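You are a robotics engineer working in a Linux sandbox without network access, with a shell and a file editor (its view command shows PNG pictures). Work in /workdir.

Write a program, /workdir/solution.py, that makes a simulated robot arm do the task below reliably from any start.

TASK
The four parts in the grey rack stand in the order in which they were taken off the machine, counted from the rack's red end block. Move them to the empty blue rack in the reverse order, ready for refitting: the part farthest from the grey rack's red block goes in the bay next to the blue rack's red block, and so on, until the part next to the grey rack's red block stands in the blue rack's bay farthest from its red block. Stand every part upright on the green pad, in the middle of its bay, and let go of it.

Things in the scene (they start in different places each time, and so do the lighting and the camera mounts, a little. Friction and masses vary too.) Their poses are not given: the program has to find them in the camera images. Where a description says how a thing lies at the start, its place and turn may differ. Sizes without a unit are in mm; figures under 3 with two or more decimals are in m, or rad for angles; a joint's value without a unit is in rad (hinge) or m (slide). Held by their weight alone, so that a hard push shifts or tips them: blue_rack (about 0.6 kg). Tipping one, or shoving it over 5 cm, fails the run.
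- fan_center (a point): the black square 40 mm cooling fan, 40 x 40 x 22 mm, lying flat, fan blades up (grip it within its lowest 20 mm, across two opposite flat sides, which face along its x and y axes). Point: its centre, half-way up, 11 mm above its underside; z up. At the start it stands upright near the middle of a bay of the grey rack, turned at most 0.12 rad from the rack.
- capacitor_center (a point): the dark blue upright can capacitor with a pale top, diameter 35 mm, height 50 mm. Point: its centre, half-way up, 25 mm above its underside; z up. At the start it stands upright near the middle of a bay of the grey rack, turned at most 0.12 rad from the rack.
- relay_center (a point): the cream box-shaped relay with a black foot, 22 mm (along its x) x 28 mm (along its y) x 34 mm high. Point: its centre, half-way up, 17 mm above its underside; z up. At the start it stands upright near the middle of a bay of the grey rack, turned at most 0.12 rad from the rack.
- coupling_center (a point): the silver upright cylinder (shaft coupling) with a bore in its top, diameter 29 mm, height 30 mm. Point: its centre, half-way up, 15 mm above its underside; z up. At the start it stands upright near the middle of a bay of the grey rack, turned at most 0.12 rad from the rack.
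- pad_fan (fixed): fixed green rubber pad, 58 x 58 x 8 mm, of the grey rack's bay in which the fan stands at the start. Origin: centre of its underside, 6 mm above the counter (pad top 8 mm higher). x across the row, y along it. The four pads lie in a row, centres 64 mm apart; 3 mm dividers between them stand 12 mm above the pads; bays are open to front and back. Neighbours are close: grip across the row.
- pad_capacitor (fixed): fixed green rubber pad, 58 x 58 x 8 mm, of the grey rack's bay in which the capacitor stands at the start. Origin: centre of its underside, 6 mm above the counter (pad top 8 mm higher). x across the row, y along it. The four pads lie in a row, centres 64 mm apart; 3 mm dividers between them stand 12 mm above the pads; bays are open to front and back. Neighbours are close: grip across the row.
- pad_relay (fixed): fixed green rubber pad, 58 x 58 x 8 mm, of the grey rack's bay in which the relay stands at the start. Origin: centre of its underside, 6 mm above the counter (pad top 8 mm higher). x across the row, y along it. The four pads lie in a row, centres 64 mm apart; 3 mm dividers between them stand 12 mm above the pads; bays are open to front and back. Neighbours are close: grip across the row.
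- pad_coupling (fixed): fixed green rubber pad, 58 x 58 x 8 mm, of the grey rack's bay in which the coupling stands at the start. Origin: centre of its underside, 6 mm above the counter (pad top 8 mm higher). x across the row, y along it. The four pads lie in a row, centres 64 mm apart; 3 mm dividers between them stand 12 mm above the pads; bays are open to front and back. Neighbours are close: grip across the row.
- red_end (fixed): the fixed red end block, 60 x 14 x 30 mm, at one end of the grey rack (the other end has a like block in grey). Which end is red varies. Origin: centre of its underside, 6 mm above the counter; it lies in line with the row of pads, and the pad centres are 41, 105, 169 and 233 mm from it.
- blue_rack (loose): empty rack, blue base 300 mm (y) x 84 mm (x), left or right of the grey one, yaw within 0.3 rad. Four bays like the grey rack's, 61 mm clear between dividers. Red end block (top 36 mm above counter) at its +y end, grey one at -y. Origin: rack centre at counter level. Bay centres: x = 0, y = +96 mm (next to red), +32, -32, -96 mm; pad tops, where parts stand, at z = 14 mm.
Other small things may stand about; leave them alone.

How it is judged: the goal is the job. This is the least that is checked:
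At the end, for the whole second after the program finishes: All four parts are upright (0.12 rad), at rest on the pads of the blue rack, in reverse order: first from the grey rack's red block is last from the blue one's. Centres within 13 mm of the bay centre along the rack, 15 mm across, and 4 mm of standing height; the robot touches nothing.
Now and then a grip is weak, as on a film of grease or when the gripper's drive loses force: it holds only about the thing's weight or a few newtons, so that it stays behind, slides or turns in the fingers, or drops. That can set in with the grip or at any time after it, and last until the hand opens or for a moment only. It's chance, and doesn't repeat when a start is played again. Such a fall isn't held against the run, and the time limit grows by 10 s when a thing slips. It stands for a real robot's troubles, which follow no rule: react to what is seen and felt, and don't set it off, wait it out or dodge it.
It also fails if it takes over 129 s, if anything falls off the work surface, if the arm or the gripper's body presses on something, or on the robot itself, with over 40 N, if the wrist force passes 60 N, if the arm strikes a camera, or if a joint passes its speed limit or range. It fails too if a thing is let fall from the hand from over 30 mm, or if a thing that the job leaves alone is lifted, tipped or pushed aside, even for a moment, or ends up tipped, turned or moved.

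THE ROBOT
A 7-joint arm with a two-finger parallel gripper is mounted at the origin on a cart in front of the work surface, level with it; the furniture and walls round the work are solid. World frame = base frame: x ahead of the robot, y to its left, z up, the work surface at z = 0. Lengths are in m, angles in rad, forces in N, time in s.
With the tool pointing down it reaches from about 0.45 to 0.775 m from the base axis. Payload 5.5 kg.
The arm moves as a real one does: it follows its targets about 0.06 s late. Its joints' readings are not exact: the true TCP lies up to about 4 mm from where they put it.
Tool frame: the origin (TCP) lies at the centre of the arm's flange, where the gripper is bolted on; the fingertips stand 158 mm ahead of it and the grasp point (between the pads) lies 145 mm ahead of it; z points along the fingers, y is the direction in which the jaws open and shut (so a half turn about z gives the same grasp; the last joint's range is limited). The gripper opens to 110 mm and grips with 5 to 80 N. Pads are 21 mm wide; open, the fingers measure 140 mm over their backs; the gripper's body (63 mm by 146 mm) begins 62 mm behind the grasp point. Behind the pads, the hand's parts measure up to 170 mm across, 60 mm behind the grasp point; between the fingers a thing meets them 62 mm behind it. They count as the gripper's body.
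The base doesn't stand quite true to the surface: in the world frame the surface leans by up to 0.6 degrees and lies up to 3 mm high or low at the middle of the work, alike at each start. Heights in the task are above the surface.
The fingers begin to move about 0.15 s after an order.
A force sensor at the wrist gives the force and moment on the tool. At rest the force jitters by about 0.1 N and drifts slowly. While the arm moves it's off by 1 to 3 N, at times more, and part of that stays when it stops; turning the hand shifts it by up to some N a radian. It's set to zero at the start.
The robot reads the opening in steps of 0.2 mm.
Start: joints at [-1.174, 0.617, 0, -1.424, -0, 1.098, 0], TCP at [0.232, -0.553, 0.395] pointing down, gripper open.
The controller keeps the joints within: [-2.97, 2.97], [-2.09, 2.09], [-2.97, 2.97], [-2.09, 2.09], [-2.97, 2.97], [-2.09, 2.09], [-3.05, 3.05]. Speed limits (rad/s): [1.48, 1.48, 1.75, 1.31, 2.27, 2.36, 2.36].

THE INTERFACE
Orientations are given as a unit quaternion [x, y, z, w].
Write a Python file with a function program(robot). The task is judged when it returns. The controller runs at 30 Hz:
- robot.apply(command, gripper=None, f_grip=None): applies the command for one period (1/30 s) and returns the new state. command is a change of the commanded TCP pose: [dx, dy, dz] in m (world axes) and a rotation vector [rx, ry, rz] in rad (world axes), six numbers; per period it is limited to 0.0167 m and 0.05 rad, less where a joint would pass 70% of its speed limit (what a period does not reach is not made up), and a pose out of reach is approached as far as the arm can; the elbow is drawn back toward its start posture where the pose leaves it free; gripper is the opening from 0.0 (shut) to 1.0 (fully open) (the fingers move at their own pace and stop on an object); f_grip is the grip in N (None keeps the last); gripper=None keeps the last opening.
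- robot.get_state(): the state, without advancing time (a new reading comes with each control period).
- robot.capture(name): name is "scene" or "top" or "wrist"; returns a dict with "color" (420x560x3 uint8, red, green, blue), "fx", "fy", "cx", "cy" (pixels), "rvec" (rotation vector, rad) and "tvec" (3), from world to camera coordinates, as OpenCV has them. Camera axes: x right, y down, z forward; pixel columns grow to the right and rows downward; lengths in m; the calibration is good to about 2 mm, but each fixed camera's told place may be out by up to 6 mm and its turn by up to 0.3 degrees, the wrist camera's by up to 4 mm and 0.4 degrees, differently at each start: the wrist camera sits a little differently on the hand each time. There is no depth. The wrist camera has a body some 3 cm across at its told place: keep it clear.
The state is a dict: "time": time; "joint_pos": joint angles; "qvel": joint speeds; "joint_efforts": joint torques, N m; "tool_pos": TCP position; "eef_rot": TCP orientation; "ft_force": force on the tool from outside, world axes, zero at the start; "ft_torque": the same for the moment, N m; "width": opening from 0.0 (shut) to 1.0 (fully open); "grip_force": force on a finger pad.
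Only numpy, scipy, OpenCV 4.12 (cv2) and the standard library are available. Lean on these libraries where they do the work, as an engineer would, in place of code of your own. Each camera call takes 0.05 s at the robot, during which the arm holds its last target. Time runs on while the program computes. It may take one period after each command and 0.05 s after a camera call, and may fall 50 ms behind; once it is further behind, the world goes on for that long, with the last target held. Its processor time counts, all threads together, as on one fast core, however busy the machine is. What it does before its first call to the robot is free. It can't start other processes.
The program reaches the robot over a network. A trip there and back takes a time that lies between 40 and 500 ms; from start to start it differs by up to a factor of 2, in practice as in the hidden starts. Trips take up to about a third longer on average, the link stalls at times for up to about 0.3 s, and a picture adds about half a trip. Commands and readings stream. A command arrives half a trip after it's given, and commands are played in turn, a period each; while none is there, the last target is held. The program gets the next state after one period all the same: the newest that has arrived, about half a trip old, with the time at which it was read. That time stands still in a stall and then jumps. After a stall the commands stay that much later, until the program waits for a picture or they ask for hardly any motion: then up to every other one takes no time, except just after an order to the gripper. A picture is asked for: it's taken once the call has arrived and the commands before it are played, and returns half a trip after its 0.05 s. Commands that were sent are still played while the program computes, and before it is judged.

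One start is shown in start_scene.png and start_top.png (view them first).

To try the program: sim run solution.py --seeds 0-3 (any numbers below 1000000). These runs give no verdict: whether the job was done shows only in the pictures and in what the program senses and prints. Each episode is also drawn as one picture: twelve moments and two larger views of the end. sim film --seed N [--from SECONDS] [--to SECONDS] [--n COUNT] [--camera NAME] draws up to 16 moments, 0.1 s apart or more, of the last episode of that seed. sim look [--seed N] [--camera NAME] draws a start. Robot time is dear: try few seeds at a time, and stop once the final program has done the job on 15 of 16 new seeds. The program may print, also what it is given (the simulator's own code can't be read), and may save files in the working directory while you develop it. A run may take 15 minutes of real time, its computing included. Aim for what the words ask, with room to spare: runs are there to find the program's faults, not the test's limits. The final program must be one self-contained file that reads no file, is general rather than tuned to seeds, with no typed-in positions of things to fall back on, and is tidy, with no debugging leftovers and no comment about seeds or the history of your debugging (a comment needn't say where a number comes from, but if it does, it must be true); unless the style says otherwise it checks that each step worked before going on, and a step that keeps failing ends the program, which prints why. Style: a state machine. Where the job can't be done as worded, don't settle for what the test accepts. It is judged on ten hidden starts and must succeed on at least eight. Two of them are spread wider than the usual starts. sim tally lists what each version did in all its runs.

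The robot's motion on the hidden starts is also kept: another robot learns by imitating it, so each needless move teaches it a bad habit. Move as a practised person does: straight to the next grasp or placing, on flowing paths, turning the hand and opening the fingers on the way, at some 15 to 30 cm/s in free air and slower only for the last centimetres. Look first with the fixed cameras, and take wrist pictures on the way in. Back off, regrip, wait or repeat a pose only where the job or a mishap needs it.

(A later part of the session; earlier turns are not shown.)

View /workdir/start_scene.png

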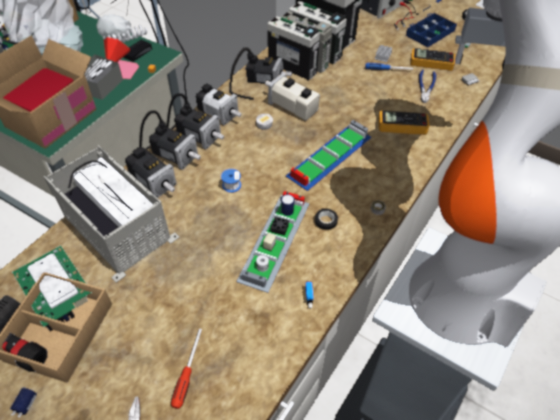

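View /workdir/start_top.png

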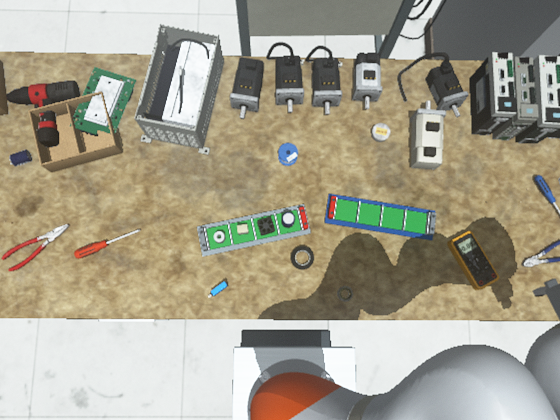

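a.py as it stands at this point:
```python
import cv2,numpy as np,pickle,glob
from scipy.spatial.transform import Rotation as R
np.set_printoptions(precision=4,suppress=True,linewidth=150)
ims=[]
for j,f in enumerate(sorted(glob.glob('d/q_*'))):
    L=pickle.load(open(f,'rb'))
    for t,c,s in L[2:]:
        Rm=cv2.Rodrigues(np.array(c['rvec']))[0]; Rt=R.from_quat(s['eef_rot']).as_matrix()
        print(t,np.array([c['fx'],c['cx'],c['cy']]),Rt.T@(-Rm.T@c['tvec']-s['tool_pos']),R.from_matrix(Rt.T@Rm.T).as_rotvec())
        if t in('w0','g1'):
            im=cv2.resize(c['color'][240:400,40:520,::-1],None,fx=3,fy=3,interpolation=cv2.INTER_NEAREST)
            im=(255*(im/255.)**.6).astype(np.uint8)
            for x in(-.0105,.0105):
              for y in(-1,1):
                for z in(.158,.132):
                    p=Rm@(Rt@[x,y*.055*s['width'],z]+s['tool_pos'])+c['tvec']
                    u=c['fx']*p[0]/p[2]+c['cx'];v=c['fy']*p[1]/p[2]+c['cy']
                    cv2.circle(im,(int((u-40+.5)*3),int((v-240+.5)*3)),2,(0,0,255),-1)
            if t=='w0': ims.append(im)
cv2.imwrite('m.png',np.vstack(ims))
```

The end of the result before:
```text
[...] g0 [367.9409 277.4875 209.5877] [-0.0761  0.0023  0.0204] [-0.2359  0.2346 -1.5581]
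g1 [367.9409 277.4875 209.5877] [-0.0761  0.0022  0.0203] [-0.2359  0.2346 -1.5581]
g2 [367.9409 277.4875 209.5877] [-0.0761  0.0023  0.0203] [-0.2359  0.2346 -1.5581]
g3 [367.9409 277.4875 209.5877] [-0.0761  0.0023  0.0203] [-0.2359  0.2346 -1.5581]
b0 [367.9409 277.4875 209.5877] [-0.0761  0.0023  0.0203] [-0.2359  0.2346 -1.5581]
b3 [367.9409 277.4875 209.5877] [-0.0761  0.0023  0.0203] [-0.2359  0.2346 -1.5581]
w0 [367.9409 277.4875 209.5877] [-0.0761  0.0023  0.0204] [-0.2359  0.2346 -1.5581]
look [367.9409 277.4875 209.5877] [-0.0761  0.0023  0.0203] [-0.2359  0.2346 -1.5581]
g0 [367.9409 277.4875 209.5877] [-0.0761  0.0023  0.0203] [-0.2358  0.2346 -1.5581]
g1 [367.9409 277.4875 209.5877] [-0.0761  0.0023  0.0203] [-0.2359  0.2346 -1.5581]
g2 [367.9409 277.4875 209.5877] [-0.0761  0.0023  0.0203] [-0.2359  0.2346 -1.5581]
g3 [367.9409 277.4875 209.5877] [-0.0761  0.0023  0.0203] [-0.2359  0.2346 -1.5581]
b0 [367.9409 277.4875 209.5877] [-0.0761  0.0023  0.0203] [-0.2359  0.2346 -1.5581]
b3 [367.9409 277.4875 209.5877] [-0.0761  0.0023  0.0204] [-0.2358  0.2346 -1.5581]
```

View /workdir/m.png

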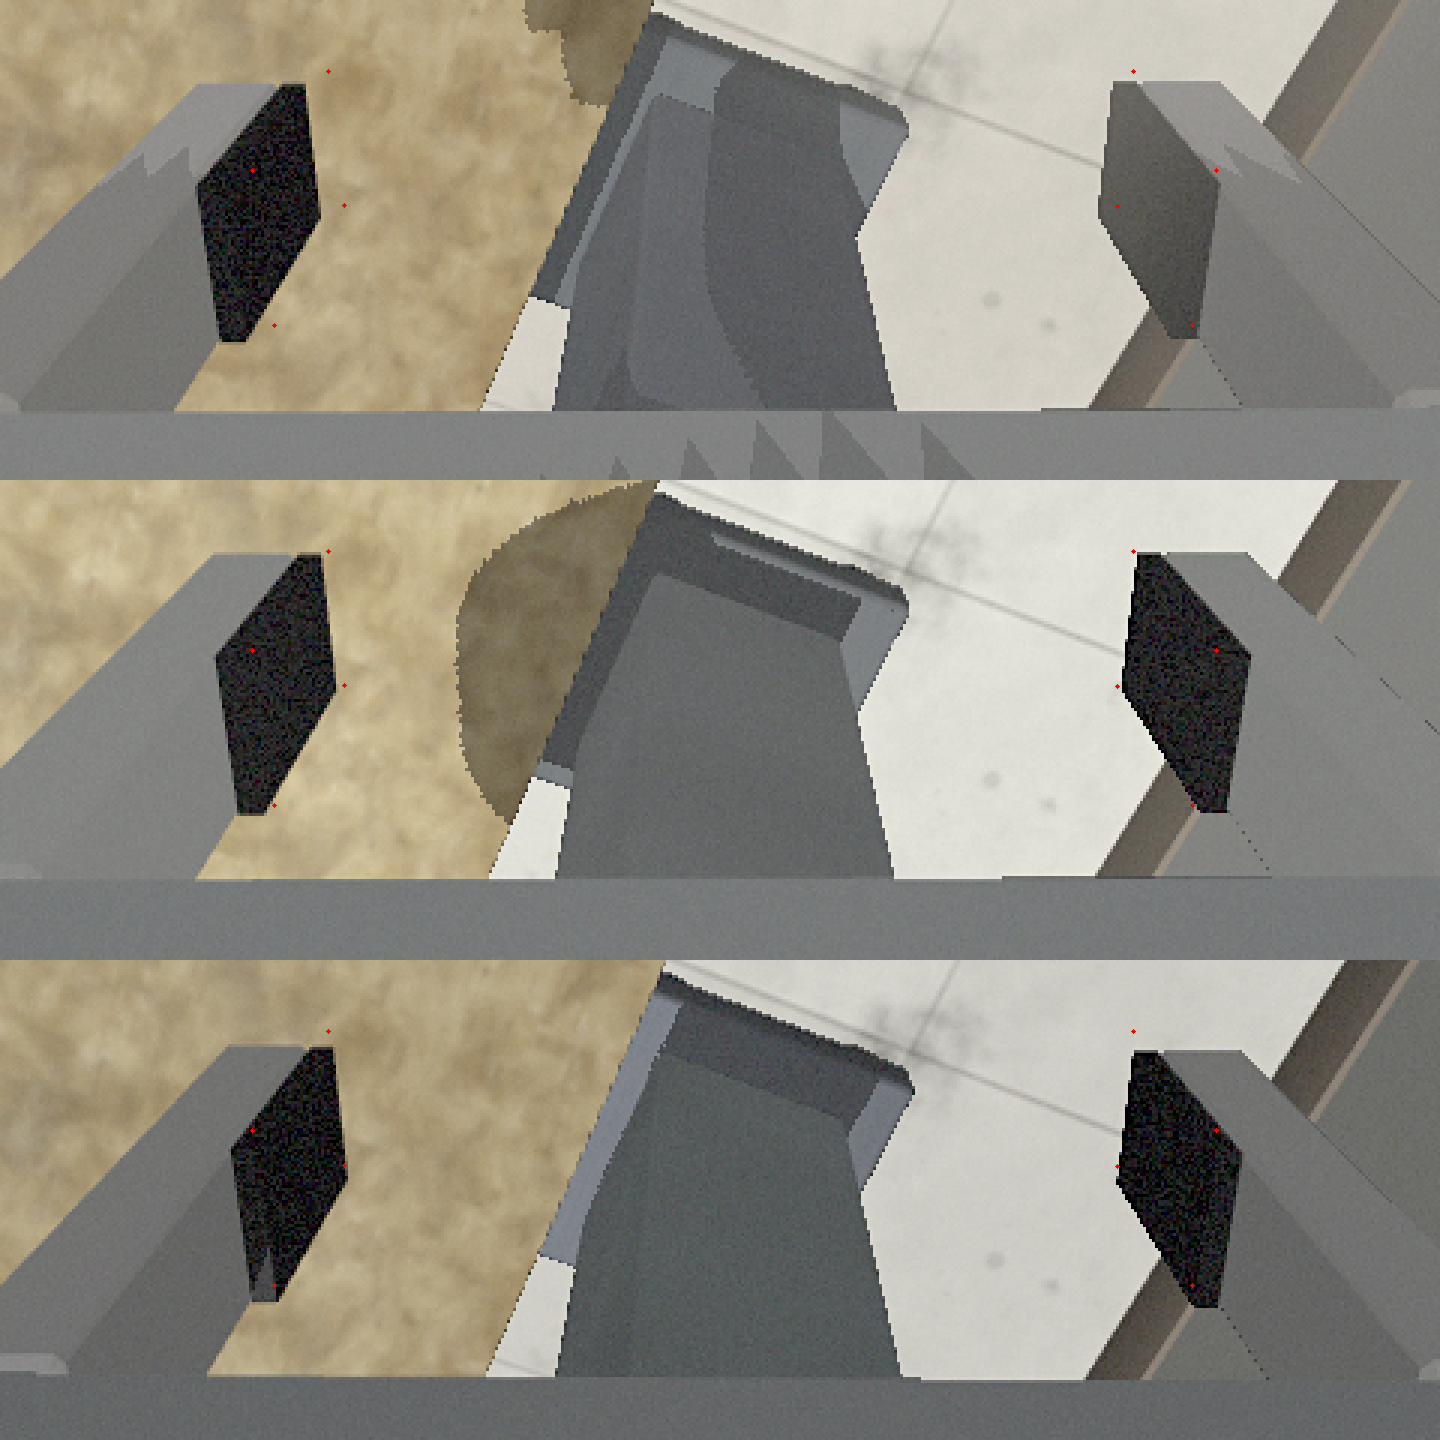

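```bash
cd /workdir; cat > a.py <<'E'
import cv2,numpy as np,pickle,glob
rows=[]
for j,f in enumerate(sorted(glob.glob('d/q_*'))):
    L=pickle.load(open(f,'rb'))
    rows.append(np.hstack([cv2.resize(c['color'][50:380,205:345,::-1],None,fx=2,fy=2,interpolation=cv2.INTER_CUBIC) for t,c,s in L[3:8]]))
    c=L[4][1]['color']
cv2.imwrite('m.png',np.vstack(rows))
def st(j,k,u,v,n):
    L=pickle.load(open(sorted(glob.glob('d/q_*'))[j],'rb')); p=L[k][1]['color'][v-2:v+3,u-2:u+3].reshape(-1,3).astype(float)
    m=p.mean(0); print(n,m.round(),p.std(0).round(1),np.log((m[[0,2]]+8)/(m[1]+8)).round(2))
st(0,6,275,115,'relay');st(0,4,275,335,'relay sh');st(0,4,275,310,'relay side');st(1,7,275,133,'relay sh');st(1,5,275,365,'relay lit')
st(0,7,250,100,'coup');st(1,6,275,355,'coup');st(1,7,285,252,'coup sh');st(0,6,280,315,'cap');st(1,4,285,230,'cap');st(1,6,275,30,'cap');st(1,5,285,140,'captop')
st(0,5,262,102,'fan hub');st(0,5,230,70,'fan');st(0,5,245,75,'fan');st(1,6,277,128,'fan hub')
st(0,5,100,100,'wood');st(0,5,400,250,'wood sh');st(1,5,480,60,'wood');st(1,5,400,250,'wood sh');st(1,5,60,330,'wood')
st(0,8,212,170,'blue');st(1,8,225,200,'blue sh');st(0,5,208,100,'grey');st(1,5,220,150,'grey');st(0,5,270,22,'red');st(0,8,280,290,'red');st(1,8,280,340,'green');st(1,8,280,220,'green')
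E
python3 a.py
```

View /workdir/m.png

```text
relay [214. 206. 162.] [1.9 1.8 2. ] [ 0.04 -0.23]
relay sh [131. 125.  99.] [1.1 1.7 1.5] [ 0.05 -0.22]
relay side [106. 102.  81.] [2.6 2.5 2.6] [ 0.04 -0.21]
relay sh [131. 128. 104.] [1.4 1.6 2.1] [ 0.02 -0.2 ]
relay lit [251. 250. 225.] [0.3 0.6 1.3] [ 0.01 -0.1 ]
coup [225. 224. 215.] [3.1 3.1 4.6] [ 0.01 -0.04]
coup [240. 241. 238.] [26.8 26.5 28. ] [-0.   -0.01]
coup sh [120. 121. 117.] [3.2 2.8 3.2] [-0.01 -0.03]
cap [20. 26. 43.] [4.9 4.3 2.7] [-0.19  0.42]
cap [33. 40. 64.] [2.9 2.6 1.9] [-0.16  0.41]
cap [35. 43. 73.] [3.7 4.  8.6] [-0.17  0.45]
captop [143. 145. 139.] [2.  2.  2.1] [-0.01 -0.04]
fan hub [82. 82. 79.] [2.3 1.7 2.2] [-0.01 -0.04]
fan [77. 70. 65.] [5.6 5.7 5. ] [ 0.08 -0.06]
fan [46. 39. 35.] [2.6 2.7 2.5] [ 0.13 -0.09]
fan hub [52. 52. 51.] [2.8 2.4 2.2] [-0.01 -0.02]
wood [191. 163. 109.] [2.4 2.6 2.8] [ 0.15 -0.38]
wood sh [106.  89.  59.] [1.7 2.1 2.1] [ 0.16 -0.37]
wood [219. 186. 123.] [1.4 2.  2.1] [ 0.16 -0.39]
wood sh [101.  85.  54.] [2.  2.2 2.7] [ 0.16 -0.4 ]
wood [236. 217. 150.] [4.1 7.  7.8] [ 0.08 -0.35]
blue [ 59. 120. 202.] [2.3 1.8 1.6] [-0.65  0.5 ]
blue sh [ 35.  70. 117.] [2.2 1.7 1.6] [-0.6   0.47]
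grey [143. 146. 152.] [1.7 1.8 2. ] [-0.02  0.04]
grey [ 98. 103. 101.] [2.3 2.3 2.3] [-0.04 -0.01]
red [242.  45.  21.] [0.8 3.1 5.8] [ 1.55 -0.61]
red [ 13. 106.  41.] [7.5 2.2 3.6] [-1.67 -0.84]
green [  0. 247. 106.] [0.  0.6 2.1] [-3.46 -0.81]
green [ 21. 127.  55.] [4.7 2.1 2.3] [-1.54 -0.77]
```

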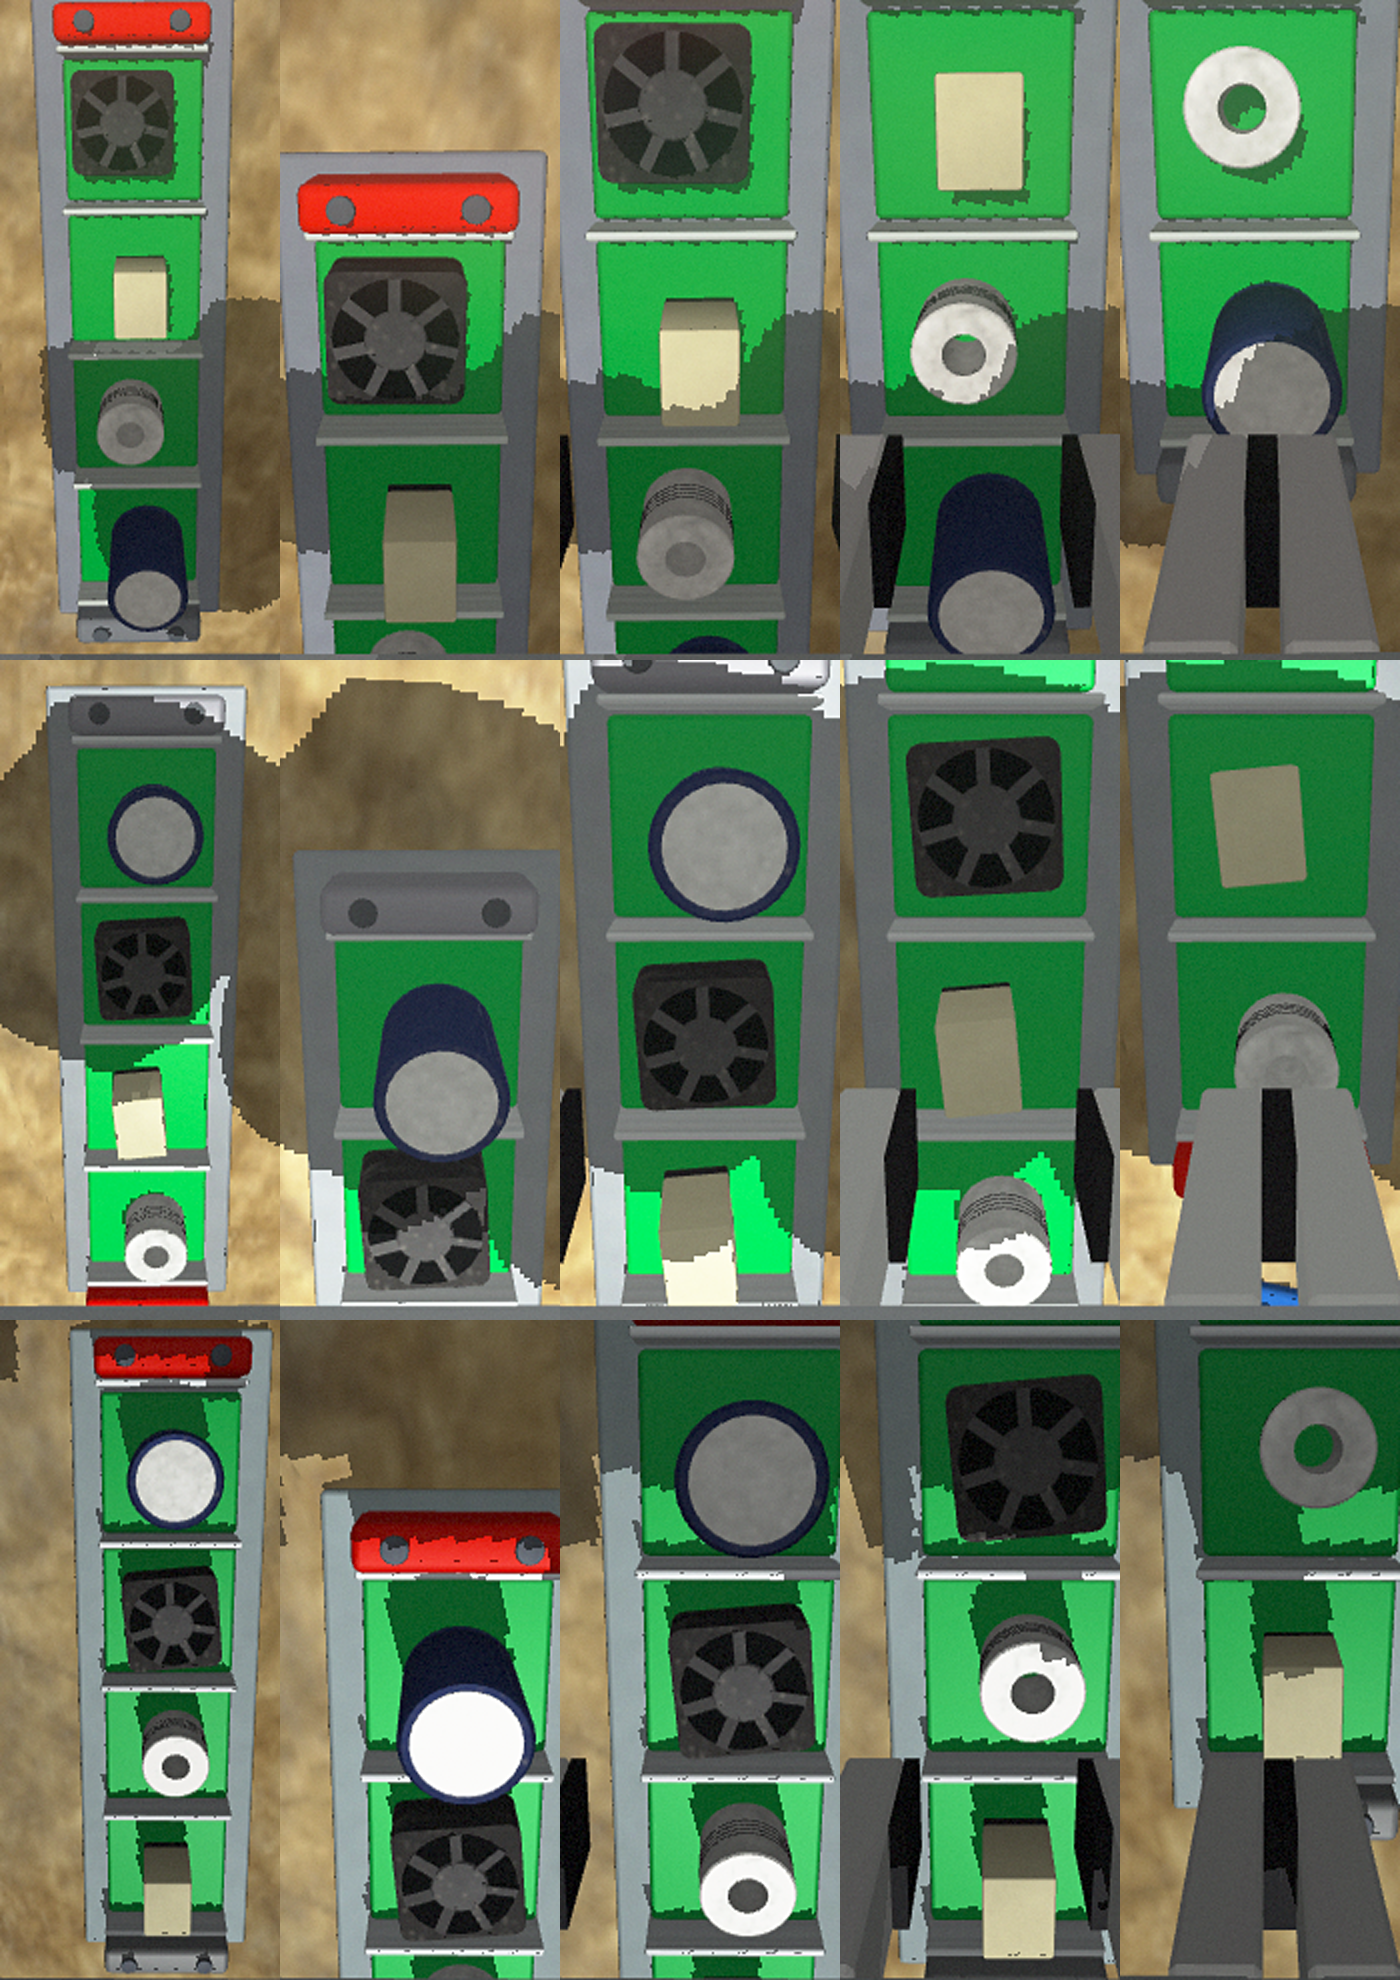

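```bash
cd /workdir; cat > p1.py <<'E'
"""Move four parts from the grey rack to the blue rack, in reverse order.

The top camera finds the racks. Wrist pictures, matched against the known shapes, give the exact
poses of racks and parts and check every step. `Job` is the state machine that does the work.
Lengths are in m. A pose is a 4x4 matrix. The hand's pose is that of its grasp point.
"""
import itertools

import cv2
import numpy as np
from scipy.optimize import linear_sum_assignment
from scipy.spatial.transform import Rotation

cv2.setNumThreads(1)

DT = 1 / 30
UP = np.array([0.0, 0.0, 1.0])

# Hand
GRASP_AHEAD = 0.145      # flange to grasp point
TIP_AHEAD = 0.013        # grasp point to fingertips
MAX_OPENING = 0.110

# Racks, in a rack's own frame: x across the row, y along it, z up from the counter
BAY_Y = np.array([-0.096, -0.032, 0.032, 0.096])
PAD_HALF, PAD_TOP, BASE_TOP = 0.029, 0.014, 0.006
DIVIDER_TOP, BLOCK_TOP, BLOCK_Y = 0.026, 0.036, 0.137


class Failure(Exception):
    """The job cannot go on."""


# ---------------------------------------------------------------- geometry

def pose(position=(0, 0, 0), rotvec=(0, 0, 0)):
    """One pose, or a stack of them, from positions and rotation vectors."""
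    position, rotvec = np.broadcast_arrays(np.asarray(position, float), np.asarray(rotvec, float))
    out = np.zeros(position.shape[:-1] + (4, 4))
    out[..., :3, :3] = Rotation.from_rotvec(rotvec.copy()).as_matrix()
    out[..., :3, 3] = position
    out[..., 3, 3] = 1
    return out


def nudged(base, steps):
    """`base` shifted by steps[..., :3] and turned about its own origin by steps[..., 3:]."""
    steps = np.asarray(steps, float)
    out = pose(rotvec=steps[..., 3:]) @ base
    out[..., :3, 3] = base[..., :3, 3] + steps[..., :3]
    return out


def raised(base, height):
    return nudged(base, [0, 0, height, 0, 0, 0])


def transform(frame, points):
    return np.asarray(points) @ frame[:3, :3].T + frame[:3, 3]


def yaw_of(frame):
    return np.arctan2(frame[1, 0], frame[0, 0])


def tilt_of(frame):
    return np.arccos(np.clip(frame[..., 2, 2], -1, 1))


def grid(*axes):
    return np.array(list(itertools.product(*axes)), float)


def ramp(value, zero, one):
    return np.clip((value - zero) / (one - zero), 0, 1)


# ---------------------------------------------------------------- pictures

BLACK, NAVY, CREAM, SILVER = range(4)


class View:
    """A picture with its calibration and the colour maps that shapes are matched against."""

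    def __init__(self, shot):
        self.intrinsics = np.array([[shot["fx"], 0, shot["cx"]], [0, shot["fy"], shot["cy"]], [0, 0, 1]])
        self.camera = np.linalg.inv(pose(np.ravel(shot["tvec"]), np.ravel(shot["rvec"])))
        self.rgb = cv2.GaussianBlur(shot["color"].astype(np.float32), (3, 3), 0.7)
        red, green, blue = cv2.split(cv2.log(self.rgb + 8))
        level = self.rgb[..., 1]
        r, b = red - green, blue - green        # colour ratios change little in shadow
        self.tone = cv2.merge([green / 0.3, r / 0.15, b / 0.15])
        self.green = ramp(level - np.maximum(self.rgb[..., 0], self.rgb[..., 2]), 0, 0.45 * level + 5)
        self.red = ramp(r, 0.5, 0.9)
        self.blue = ramp(b - r, 0.6, 0.9) * ramp(b, 0.1, 0.3)
        self.wood = ramp(b - r, -0.26, -0.34) * ramp(r, 0.0, 0.05) * ramp(r, 0.4, 0.3)
        neutral = ramp(np.hypot(r, b), 0.17, 0.09)
        self.paint = cv2.merge([
            ramp(level, 115, 65) * ramp(np.hypot(r - 0.03, b), 0.28, 0.17),
            ramp(b, 0.12, 0.25) * ramp(r, -0.48, -0.35) * ramp(level, 130, 90),
            ramp(b, -0.05, -0.11) * ramp(b - r, -0.42, -0.32) * ramp(abs(r - 0.03), 0.13, 0.07)
            * ramp(level, 45, 65),
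            neutral * ramp(level, 35, 65)])
        self.clear = np.ones(level.shape, np.float32)       # 0 where the hand is in the way

    def project(self, points, frames=np.eye(4)):
        """Pixel columns and rows of `points`, which are given in `frames` (one pose or a stack)."""
        matrix = self.intrinsics @ (np.linalg.inv(self.camera) @ frames)[..., :3, :]
        rays = matrix.astype(np.float32) @ np.c_[points, np.ones(len(points))].T.astype(np.float32)
        depth = np.maximum(rays[..., 2, :], 1e-3)
        return rays[..., 0, :] / depth, rays[..., 1, :] / depth

    def hide(self, corners, frame):
        """Marks what a convex body covers as not to be trusted."""
        hull = cv2.convexHull(np.stack(self.project(corners, frame), -1)).astype(np.int32)
        cv2.fillConvexPoly(self.clear, hull, 0)
        cv2.polylines(self.clear, [hull], True, 0, 4)


def sample(image, u, v):
    return cv2.remap(image, u, v, cv2.INTER_LINEAR, borderMode=cv2.BORDER_CONSTANT, borderValue=0)


def weighted_mean(values, weights):
    return (values * weights).sum(-1) / (weights.sum(-1) + 1e-9)


def refine(score, start, spread, reaches, count=120):
    """Cross-entropy search for the pose with the best score(poses, reach) near `start`.

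    `spread` is the uncertainty of the six coordinates of `nudged`. `reaches` has an entry a round:
    how many pixels off an edge may be and still count. Returns the pose and its score.
    """
    rng = np.random.default_rng(0)
    mean, cov = np.zeros(6), np.eye(6)
    for reach in reaches:
        steps = rng.multivariate_normal(mean, cov, count)
        steps[0] = mean
        scores = score(nudged(start, steps * spread), reach) - 0.002 * (steps ** 2 * (np.array(spread) > 0)).sum(1)
        elite = steps[np.argsort(-scores)[:count // 7]]
        mean, cov = elite.mean(0), 0.2 * cov + np.cov(elite.T)
    best = nudged(start, mean * spread)
    return best, float(score(best[None], reaches[-1])[0])


# ---------------------------------------------------------------- shapes

class Shape:
    """A box or cylinder about its centre, as points on its edges and painted points on its faces."""

    def __init__(self, name, size, round_, paint):
        self.name, self.size, self.round = name, np.array(size), round_
        half = self.size / 2
        if round_:
            angles = np.linspace(0, 2 * np.pi, 16, endpoint=False)
            outline, per_side = np.c_[np.cos(angles), np.sin(angles)] * half[:2] * 1.01, 1
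        else:
            outline, per_side = np.array([[1, 1], [-1, 1], [-1, -1], [1, -1]]) * half[:2], 6
        self.corners = np.array([[x, y, z] for x, y in outline for z in (-half[2], half[2])])
        outline = np.c_[outline, np.zeros(len(outline))]
        sides = np.roll(outline, -1, 0) - outline
        normals = np.cross(sides, UP) / np.linalg.norm(sides, axis=1)[:, None]
        edges, spots = [], []
        for i, (corner, side, normal) in enumerate(zip(outline, sides, normals)):
            for along in (np.arange(per_side) + 0.5) / per_side:
                at = corner + along * side
                for end in (-1, 1):
                    edges.append([at + end * half[2] * UP, side / per_side, normal, end * UP])
                    if i % 2 == 0 or not round_:
                        spots += [(inward * at + end * half[2] * UP, end * UP, inward) for inward in (0.5, 0.8)]
                spots += [(at + z * half[2] * UP, normal, 0.5) for z in (-0.88, -0.3, 0.3, 0.8)]
            for z in (-0.75, -0.25, 0.25, 0.75):
                edges.append([corner + z * half[2] * UP, half[2] / 2 * UP, normal, normals[i - 1]])
        self.edge, self.edge_run, *self.edge_faces = np.array(edges).transpose(1, 0, 2)
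        self.sharp = np.einsum("ij,ij->i", *self.edge_faces) < 0.5
        self.spot, self.spot_normal, self.spot_area = map(np.array, zip(*spots))
        self.spot_paint = np.array([paint(point / half) for point in self.spot])

    def score(self, view, poses, reach):
        """How well the picture shows this shape at each of `poses`, from 0 to 1."""
        eye = (np.linalg.inv(poses) @ view.camera[:, 3])[:, :3]

        def facing(points, normals):
            return eye @ normals.T - np.einsum("ij,ij->i", points, normals)

        first, second = (facing(self.edge, normals) > 0 for normals in self.edge_faces)
        u, v = view.project(self.edge, poses)
        du, dv = np.subtract(view.project(self.edge + self.edge_run, poses), (u, v))
        length = np.hypot(du, dv) + np.float32(1e-6)
        du, dv = du / length * np.float32(reach), dv / length * np.float32(reach)
        step = sample(view.tone, u + dv, v - du) - sample(view.tone, u - dv, v + du)
        step = np.einsum("ijk,ijk->ij", step, step)
        clear = sample(view.clear, u, v)
        edges = weighted_mean(clear * step / (step + 1) + (1 - clear) * 0.4,
                              length * ((first ^ second) + 0.4 * (first & second & self.sharp)))

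        u, v = view.project(self.spot, poses)
        match = sample(view.paint, u, v)[:, np.arange(len(self.spot)), self.spot_paint]
        clear = sample(view.clear, u, v)
        faces = weighted_mean(clear * match + (1 - clear) * 0.4,
                              np.maximum(facing(self.spot, self.spot_normal), 0) * self.spot_area)
        return 0.6 * edges + 0.4 * faces

    def scorer(self, *views):
        return lambda poses, reach: np.mean([self.score(view, poses, reach) for view in views], 0)


SHAPES = [
    Shape("fan", (0.040, 0.040, 0.022), False, lambda p: BLACK),
    Shape("capacitor", (0.035, 0.035, 0.050), True, lambda p: SILVER if p[2] > 0.99 else NAVY),
    Shape("relay", (0.022, 0.028, 0.034), False, lambda p: BLACK if p[2] < -0.85 else CREAM),
    Shape("coupling", (0.029, 0.029, 0.030), True, lambda p: SILVER),
]
FINGER_PAD = Shape("finger pad", (0.021, 0.004, 0.026), False, lambda p: BLACK)


def box(x, y, z):
    return grid(x, y, z)


def hand_boxes(opening):
    """The two fingers and the body, as corner points in the hand's frame."""
    half = opening / 2
    fingers = [box((-0.011, 0.011), (side * half, side * (half + 0.015)), (-0.062, TIP_AHEAD)) for side in (-1, 1)]
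    return fingers + [box((-0.0315, 0.0315), (-0.085, 0.085), (-0.110, -0.060))]


def mount_error(view, hand, opening):
    """The wrist camera's true place less its told one, in the hand's frame, from the finger pads."""
    pads = [pose((0, side * (opening + FINGER_PAD.size[1]) / 2, 0)) for side in (-1, 1)]

    def score(hands, reach):
        return np.mean([FINGER_PAD.score(view, hands @ pad, reach) for pad in pads], 0)

    seen, _ = refine(score, hand, [0.0025] * 3 + [0] * 3, (5, 4, 3, 2, 1.5, 1, 1, 1))
    return hand[:3, :3].T @ (hand[:3, 3] - seen[:3, 3])


def fit_rack(view, guess, spread, reaches):
    """A rack's pose and the quality of the fit, from the outlines of its green pads."""
    eye = transform(np.linalg.inv(guess), view.camera[:3, 3])
    runs = np.linspace(-0.023, 0.023, 7)
    points, outward = [], []
    for centre, side in itertools.product(BAY_Y, (-1, 1)):
        z = BASE_TOP if side * eye[0] > PAD_HALF else PAD_TOP
        points += [(side * PAD_HALF, centre + run, z) for run in runs]
        outward += [(side, 0, 0)] * len(runs)
        # Seen from beyond a divider or an end block, the green ends at that one's top edge.
        limits = [(PAD_HALF, PAD_TOP), (0.0305, DIVIDER_TOP), (BLOCK_Y - 0.007 - side * centre, BLOCK_TOP)]
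        y, z = min(limits, key=lambda edge: (edge[0] - side * (eye[1] - centre)) / (eye[2] - edge[1]))
        points += [(run, centre + side * y, z) for run in runs]
        outward += [(0, side, 0)] * len(runs)
    pixel = np.linalg.norm(eye) / view.intrinsics[0, 0]
    points, outward = np.array(points), np.array(outward) * pixel
    clear = sample(view.clear, *view.project(points, guess[None]))[0] > 0.99
    if clear.sum() < 12:
        return guess, 0.0
    points, outward = points[clear], outward[clear]

    def score(poses, reach):
        inside = sample(view.green, *view.project(points - reach * outward, poses))
        outside = sample(view.green, *view.project(points + reach * outward, poses))
        return (inside - outside).mean(1)

    return refine(score, guess, spread, reaches, 160)


def find_racks(view):
    """The grey rack's pose, the blue rack's pose, and at which end (+1 or -1 in y) each is red."""
    cell = 0.002
    x, y = np.mgrid[0.2:0.9:cell, -0.8:0.8:cell]
    u, v = view.project(np.c_[x.ravel(), y.ravel(), np.full(x.size, PAD_TOP)])
    green = (sample(view.green, u.reshape(x.shape), v.reshape(x.shape)) > 0.6).astype(np.uint8)
    rows = cv2.morphologyEx(green, cv2.MORPH_CLOSE, cv2.getStructuringElement(cv2.MORPH_ELLIPSE, (11, 11)))

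    def share(colour, rack, xs, ys, z):
        return sample(colour, *view.project(grid(xs, ys, [z]), rack[None])).mean()

    found = []
    for contour in cv2.findContours(rows, cv2.RETR_EXTERNAL, cv2.CHAIN_APPROX_SIMPLE)[0]:
        (column, row), (length, width), angle = cv2.minAreaRect(contour)
        if length < width:
            length, width, angle = width, length, angle - 90
        if 0.21 < length * cell < 0.29 and 0.04 < width * cell < 0.085:
            guess = pose((x[0, 0] + row * cell, y[0, 0] + column * cell, 0), -np.radians(angle) * UP)
            rack, _ = fit_rack(view, guess, [0.003, 0.005, 0, 0, 0, 0.03], (2, 1.5, 1, 1, 1))
            reds = [share(view.red, rack, np.linspace(-0.02, 0.02, 7), [end * BLOCK_Y], BLOCK_TOP) for end in (-1, 1)]
            if abs(reds[1] - reds[0]) > 0.2:
                blue = share(view.blue, rack, (-0.037, 0.037), np.linspace(-0.12, 0.12, 13), BASE_TOP)
                found.append((blue, rack, 1 if reds[1] > reds[0] else -1))
    if len(found) != 2:
        return None
    (_, grey, grey_red), (_, blue, blue_red) = sorted(found, key=lambda entry: entry[0])
    return grey, blue, grey_red, blue_red


def standing(shape, rack, bay):
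    """The pose of a part that stands in the middle of a bay."""
    return rack @ pose((0, BAY_Y[bay], PAD_TOP + shape.size[2] / 2))


def fit_standing(shape, view, guess, within):
    spread = [within, within, 0, 0, 0, 0 if shape.round else 0.07]
    return refine(shape.scorer(view), guess, spread, (3, 2, 1.5, 1, 1), 80)


def read_row(view, rack):
    """For each bay of a full rack: the shape that stands in it, its pose, and the quality of the fit."""
    offsets = np.linspace(-0.009, 0.009, 7)
    steps = grid(offsets, offsets, [0], [0], [0], [0])
    tries = [[nudged(standing(shape, rack, bay), steps) for shape in SHAPES] for bay in range(4)]
    scores = np.array([[shape.score(view, poses, 2.5) for shape, poses in zip(SHAPES, row)] for row in tries])
    return [(SHAPES[kind], *fit_standing(SHAPES[kind], view, tries[bay][kind][scores[bay, kind].argmax()], 0.002))
            for bay, kind in zip(*linear_sum_assignment(-scores.max(2)))]
E
cat > viz.py <<'E'
import cv2,numpy as np
def draw(im,view,pts,T,col,k=2):
    u,v=view.project(pts,T)
    for a,b in zip(u,v):
        if abs(a)<5000 and abs(b)<5000: cv2.circle(im,(int((a+.5)*k),int((b+.5)*k)),1,col,-1)
def big(c,k=2): return cv2.resize(c['color'][...,::-1],None,fx=k,fy=k,interpolation=cv2.INTER_LINEAR)
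def shape(im,view,s,T,col=(0,0,255),k=2):
    eye=(np.linalg.inv(T)@view.camera[:,3])[:3]
    vis=np.any([((eye-s.edge)*n).sum(1)>0 for n in s.edge_faces],0); both=np.all([((eye-s.edge)*n).sum(1)>0 for n in s.edge_faces],0)
    draw(im,view,s.edge[vis&~(both&~s.sharp)],T,col,k)
E
cat > a.py <<'E'
import pickle,glob,time
from p1 import *
import viz
np.set_printoptions(precision=1,suppress=True,linewidth=150)
def hand(s): return pose(s['tool_pos'],Rotation.from_quat(s['eef_rot']).as_rotvec())@pose((0,0,GRASP_AHEAD))
def f4(T): return np.r_[T[:3,3]*1000,yaw_of(T)*1000]
rows=[]
for j,f in enumerate(sorted(glob.glob('d/q_*'))):
    L=pickle.load(open(f,'rb'))
    t=time.time(); top=View(L[0][1]); t1=time.time(); G,B,gr,br=find_racks(top); print('top',f4(G),f4(B),gr,br,t1-t,time.time()-t1)
    ims=[]
    for tag,c,s in L[2:]:
        v=View(c); H=hand(s); w=s['width']*.11
        t=time.time();e=mount_error(v,H,w); print(tag,'mount',e*1000,round(time.time()-t,3),end=' ')
        if tag=='w0': print(); continue
        if tag=='look': E=e
        v.camera[:3,3]+=H[:3,:3]@E
        for b in hand_boxes(w): v.hide(b,H)
        t=time.time()
        if tag=='look':
            G0=G; G,q=fit_rack(v,G,[.007,.007,.004,0,0,.015],(6,5,4,3,2,1.5,1,1,1,1)); r=G; B=nudged(B,np.r_[(G-G0)[:3,3],0,0,0])
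        else: r,q=fit_rack(v,G if tag[0]=='g' else B,[.003,.003,.002,0,0,.006],(6,4,3,2,1.5,1,1,1))
        print(f4(r),round(q,2),round(time.time()-t,3))
        im=viz.big(c)
        viz.draw(im,v,grid([-.029,.029],np.r_[BAY_Y-.029,BAY_Y+.029],[.014]),r,(255,0,255))
        for sd in(-1,1): viz.shape(im,v,FINGER_PAD,H@pose((0,sd*(w+.004)/2,0)))
        if tag=='look':
            t=time.time(); row=read_row(v,G); print(time.time()-t)
            for sh,T,q in row: print('    ',sh.name,f4(np.linalg.inv(G)@T),round(q,2)); viz.shape(im,v,sh,T)
        elif tag[0]=='g':
            sh,T,_=row[int(tag[1])]; T,q=fit_standing(sh,v,T,.002); print('    ',sh.name,f4(np.linalg.inv(G)@T),round(q,2)); viz.shape(im,v,sh,T)
        if tag in('look','g1','b0'): ims.append(im[60:780,260:860])
    rows.append(np.hstack(ims))
cv2.imwrite('m.png',np.vstack(rows))
E
python3 a.py
```

View /workdir/m.png

```text
top [492.6 -81.2   0.  268.2] [513.2 300.    0.  -56.3] -1 1 0.13427042961120605 0.08288860321044922
w0 mount [-1.9 -3.   0.1] 0.028 
look mount [-2.2 -3.  -0.5] 0.027 [497.7 -86.5  -2.1 273. ] 0.85 0.009
0.04012751579284668
     fan [   3.4 -100.    25.    23.5] 0.83
     relay [ -2.5 -28.9  31.   -1.4] 0.94
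     coupling [ 2.6 29.1 29.   0. ] 0.91
     capacitor [-5.1 99.3 39.   0. ] 0.61
g0 mount [-2.2 -3.  -0.5] 0.027 [497.3 -87.2  -3.  271.5] 0.93 0.006
     fan [   3.8 -100.1   25.   -16.6] 0.8
g1 mount [-2.9 -3.  -1.7] 0.034 [497.1 -87.1  -3.1 272.3] 0.85 0.012
     relay [ -3.1 -29.9  31.    8.2] 0.89
g2 mount [-4.9 -3.  -3.9] 0.042 [497.1 -87.2  -2.7 272. ] 0.86 0.01
     coupling [ 1.6 28.5 29.   0. ] 0.94
g3 mount [-0.2 -0.3  2.2] 0.031 [497.  -87.3  -2.7 272.1] 0.8 0.007
     capacitor [-5.6 96.9 39.   0. ] 0.74
b0 mount [-1.8 -3.   0. ] 0.026 [515.6 293.4  -0.7 -51.8] 0.93 0.006
b3 mount [-2.2 -3.  -0.5] 0.026 [515.7 293.4  -1.  -51.7] 0.87 0.006
top [ 509.9 -162.6    0.    50.1] [ 508.7  190.8    0.  -204.7] 1 1 0.048270463943481445 0.025487661361694336
w0 mount [ 0.  -0.2  1. ] 0.023 
look mount [-0.3 -0.2  0.5] 0.022 [ 510.5 -155.7   -1.5   51.5] 0.83 0.007
0.03408694267272949
     capacitor [ -3.  -93.7  39.    0. ] 0.96
     fan [  1.1 -32.1  25.   50.1] 0.93
     relay [ 3.  31.8 31.  67. ] 0.94
     coupling [-3.6 97.2 29.   0. ] 0.5
g0 mount [-0.4 -0.2  0.4] 0.023 [ 509.8 -156.3   -2.6   51.9] 0.71 0.005
     capacitor [ -3.9 -94.8  39.    0. ] 0.84
g1 mount [-1.2 -0.1 -0.9] 0.023 [ 509.6 -156.    -2.9   51. ] 0.82 0.005
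     fan [  0.2 -34.6  25.   33.8] 0.85
g2 mount [-3.1 -0.  -3.2] 0.022 [ 509.5 -155.8   -3.3   50.9] 0.8 0.005
     relay [  2.1  31.   31.  115.9] 0.88
g3 mount [-1.  -1.1 -0.3] 0.023 [ 509.3 -155.9   -3.7   50.2] 0.87 0.005
     coupling [-5.3 97.6 29.   0. ] 0.73
b0 mount [-0.  -0.2  0.9] 0.024 [ 507.4  195.7   -0.9 -203.5] 0.92 0.008
b3 mount [-0.4 -0.2  0.4] 0.035 [ 507.1  195.9   -1.5 -202.5] 0.9 0.008
top [ 503.6  279.8    0.  -245.8] [ 536.4  -65.3    0.  -270.5] -1 1 0.012881278991699219 0.07886552810668945
w0 mount [-3.3  0.2 -1. ] 0.028 
look mount [-3.6  0.2 -1.7] 0.027 [ 495.1  278.1    1.3 -245.7] 0.85 0.009
0.03988075256347656
     capacitor [ -0.4 -93.   39.    0. ] 0.97
     fan [ -0.4 -31.6  25.   51.3] 0.93
     coupling [-2.8 29.6 29.   0. ] 0.95
     relay [  0.7  87.5  31.  114.5] 0.65
g0 mount [-3.7  0.2 -1.5] 0.027 [ 495.4  277.5    0.  -245.8] 0.73 0.005
     capacitor [  0.1 -94.1  39.    0. ] 0.86
g1 mount [-4.3  0.3 -2.6] 0.026 [ 495.2  277.6    0.3 -245.8] 0.82 0.006
     fan [ -0.6 -33.   25.   90.9] 0.81
g2 mount [-6.2  0.3 -4.7] 0.026 [ 495.   277.7    0.  -245.7] 0.89 0.007
     coupling [-2.9 28.3 29.   0. ] 0.94
g3 mount [-1.2 -2.7  1.6] 0.026 [ 494.8  277.7   -0.1 -246. ] 0.93 0.006
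     relay [  0.9  87.9  31.  123.7] 0.72
b0 mount [-3.3  0.2 -1.2] 0.026 [ 530.6  -64.9   -2.5 -269.1] 0.89 0.005
b3 mount [-3.7  0.2 -1.5] 0.027 [ 529.6  -64.7   -2.8 -268.7] 0.9 0.006
```

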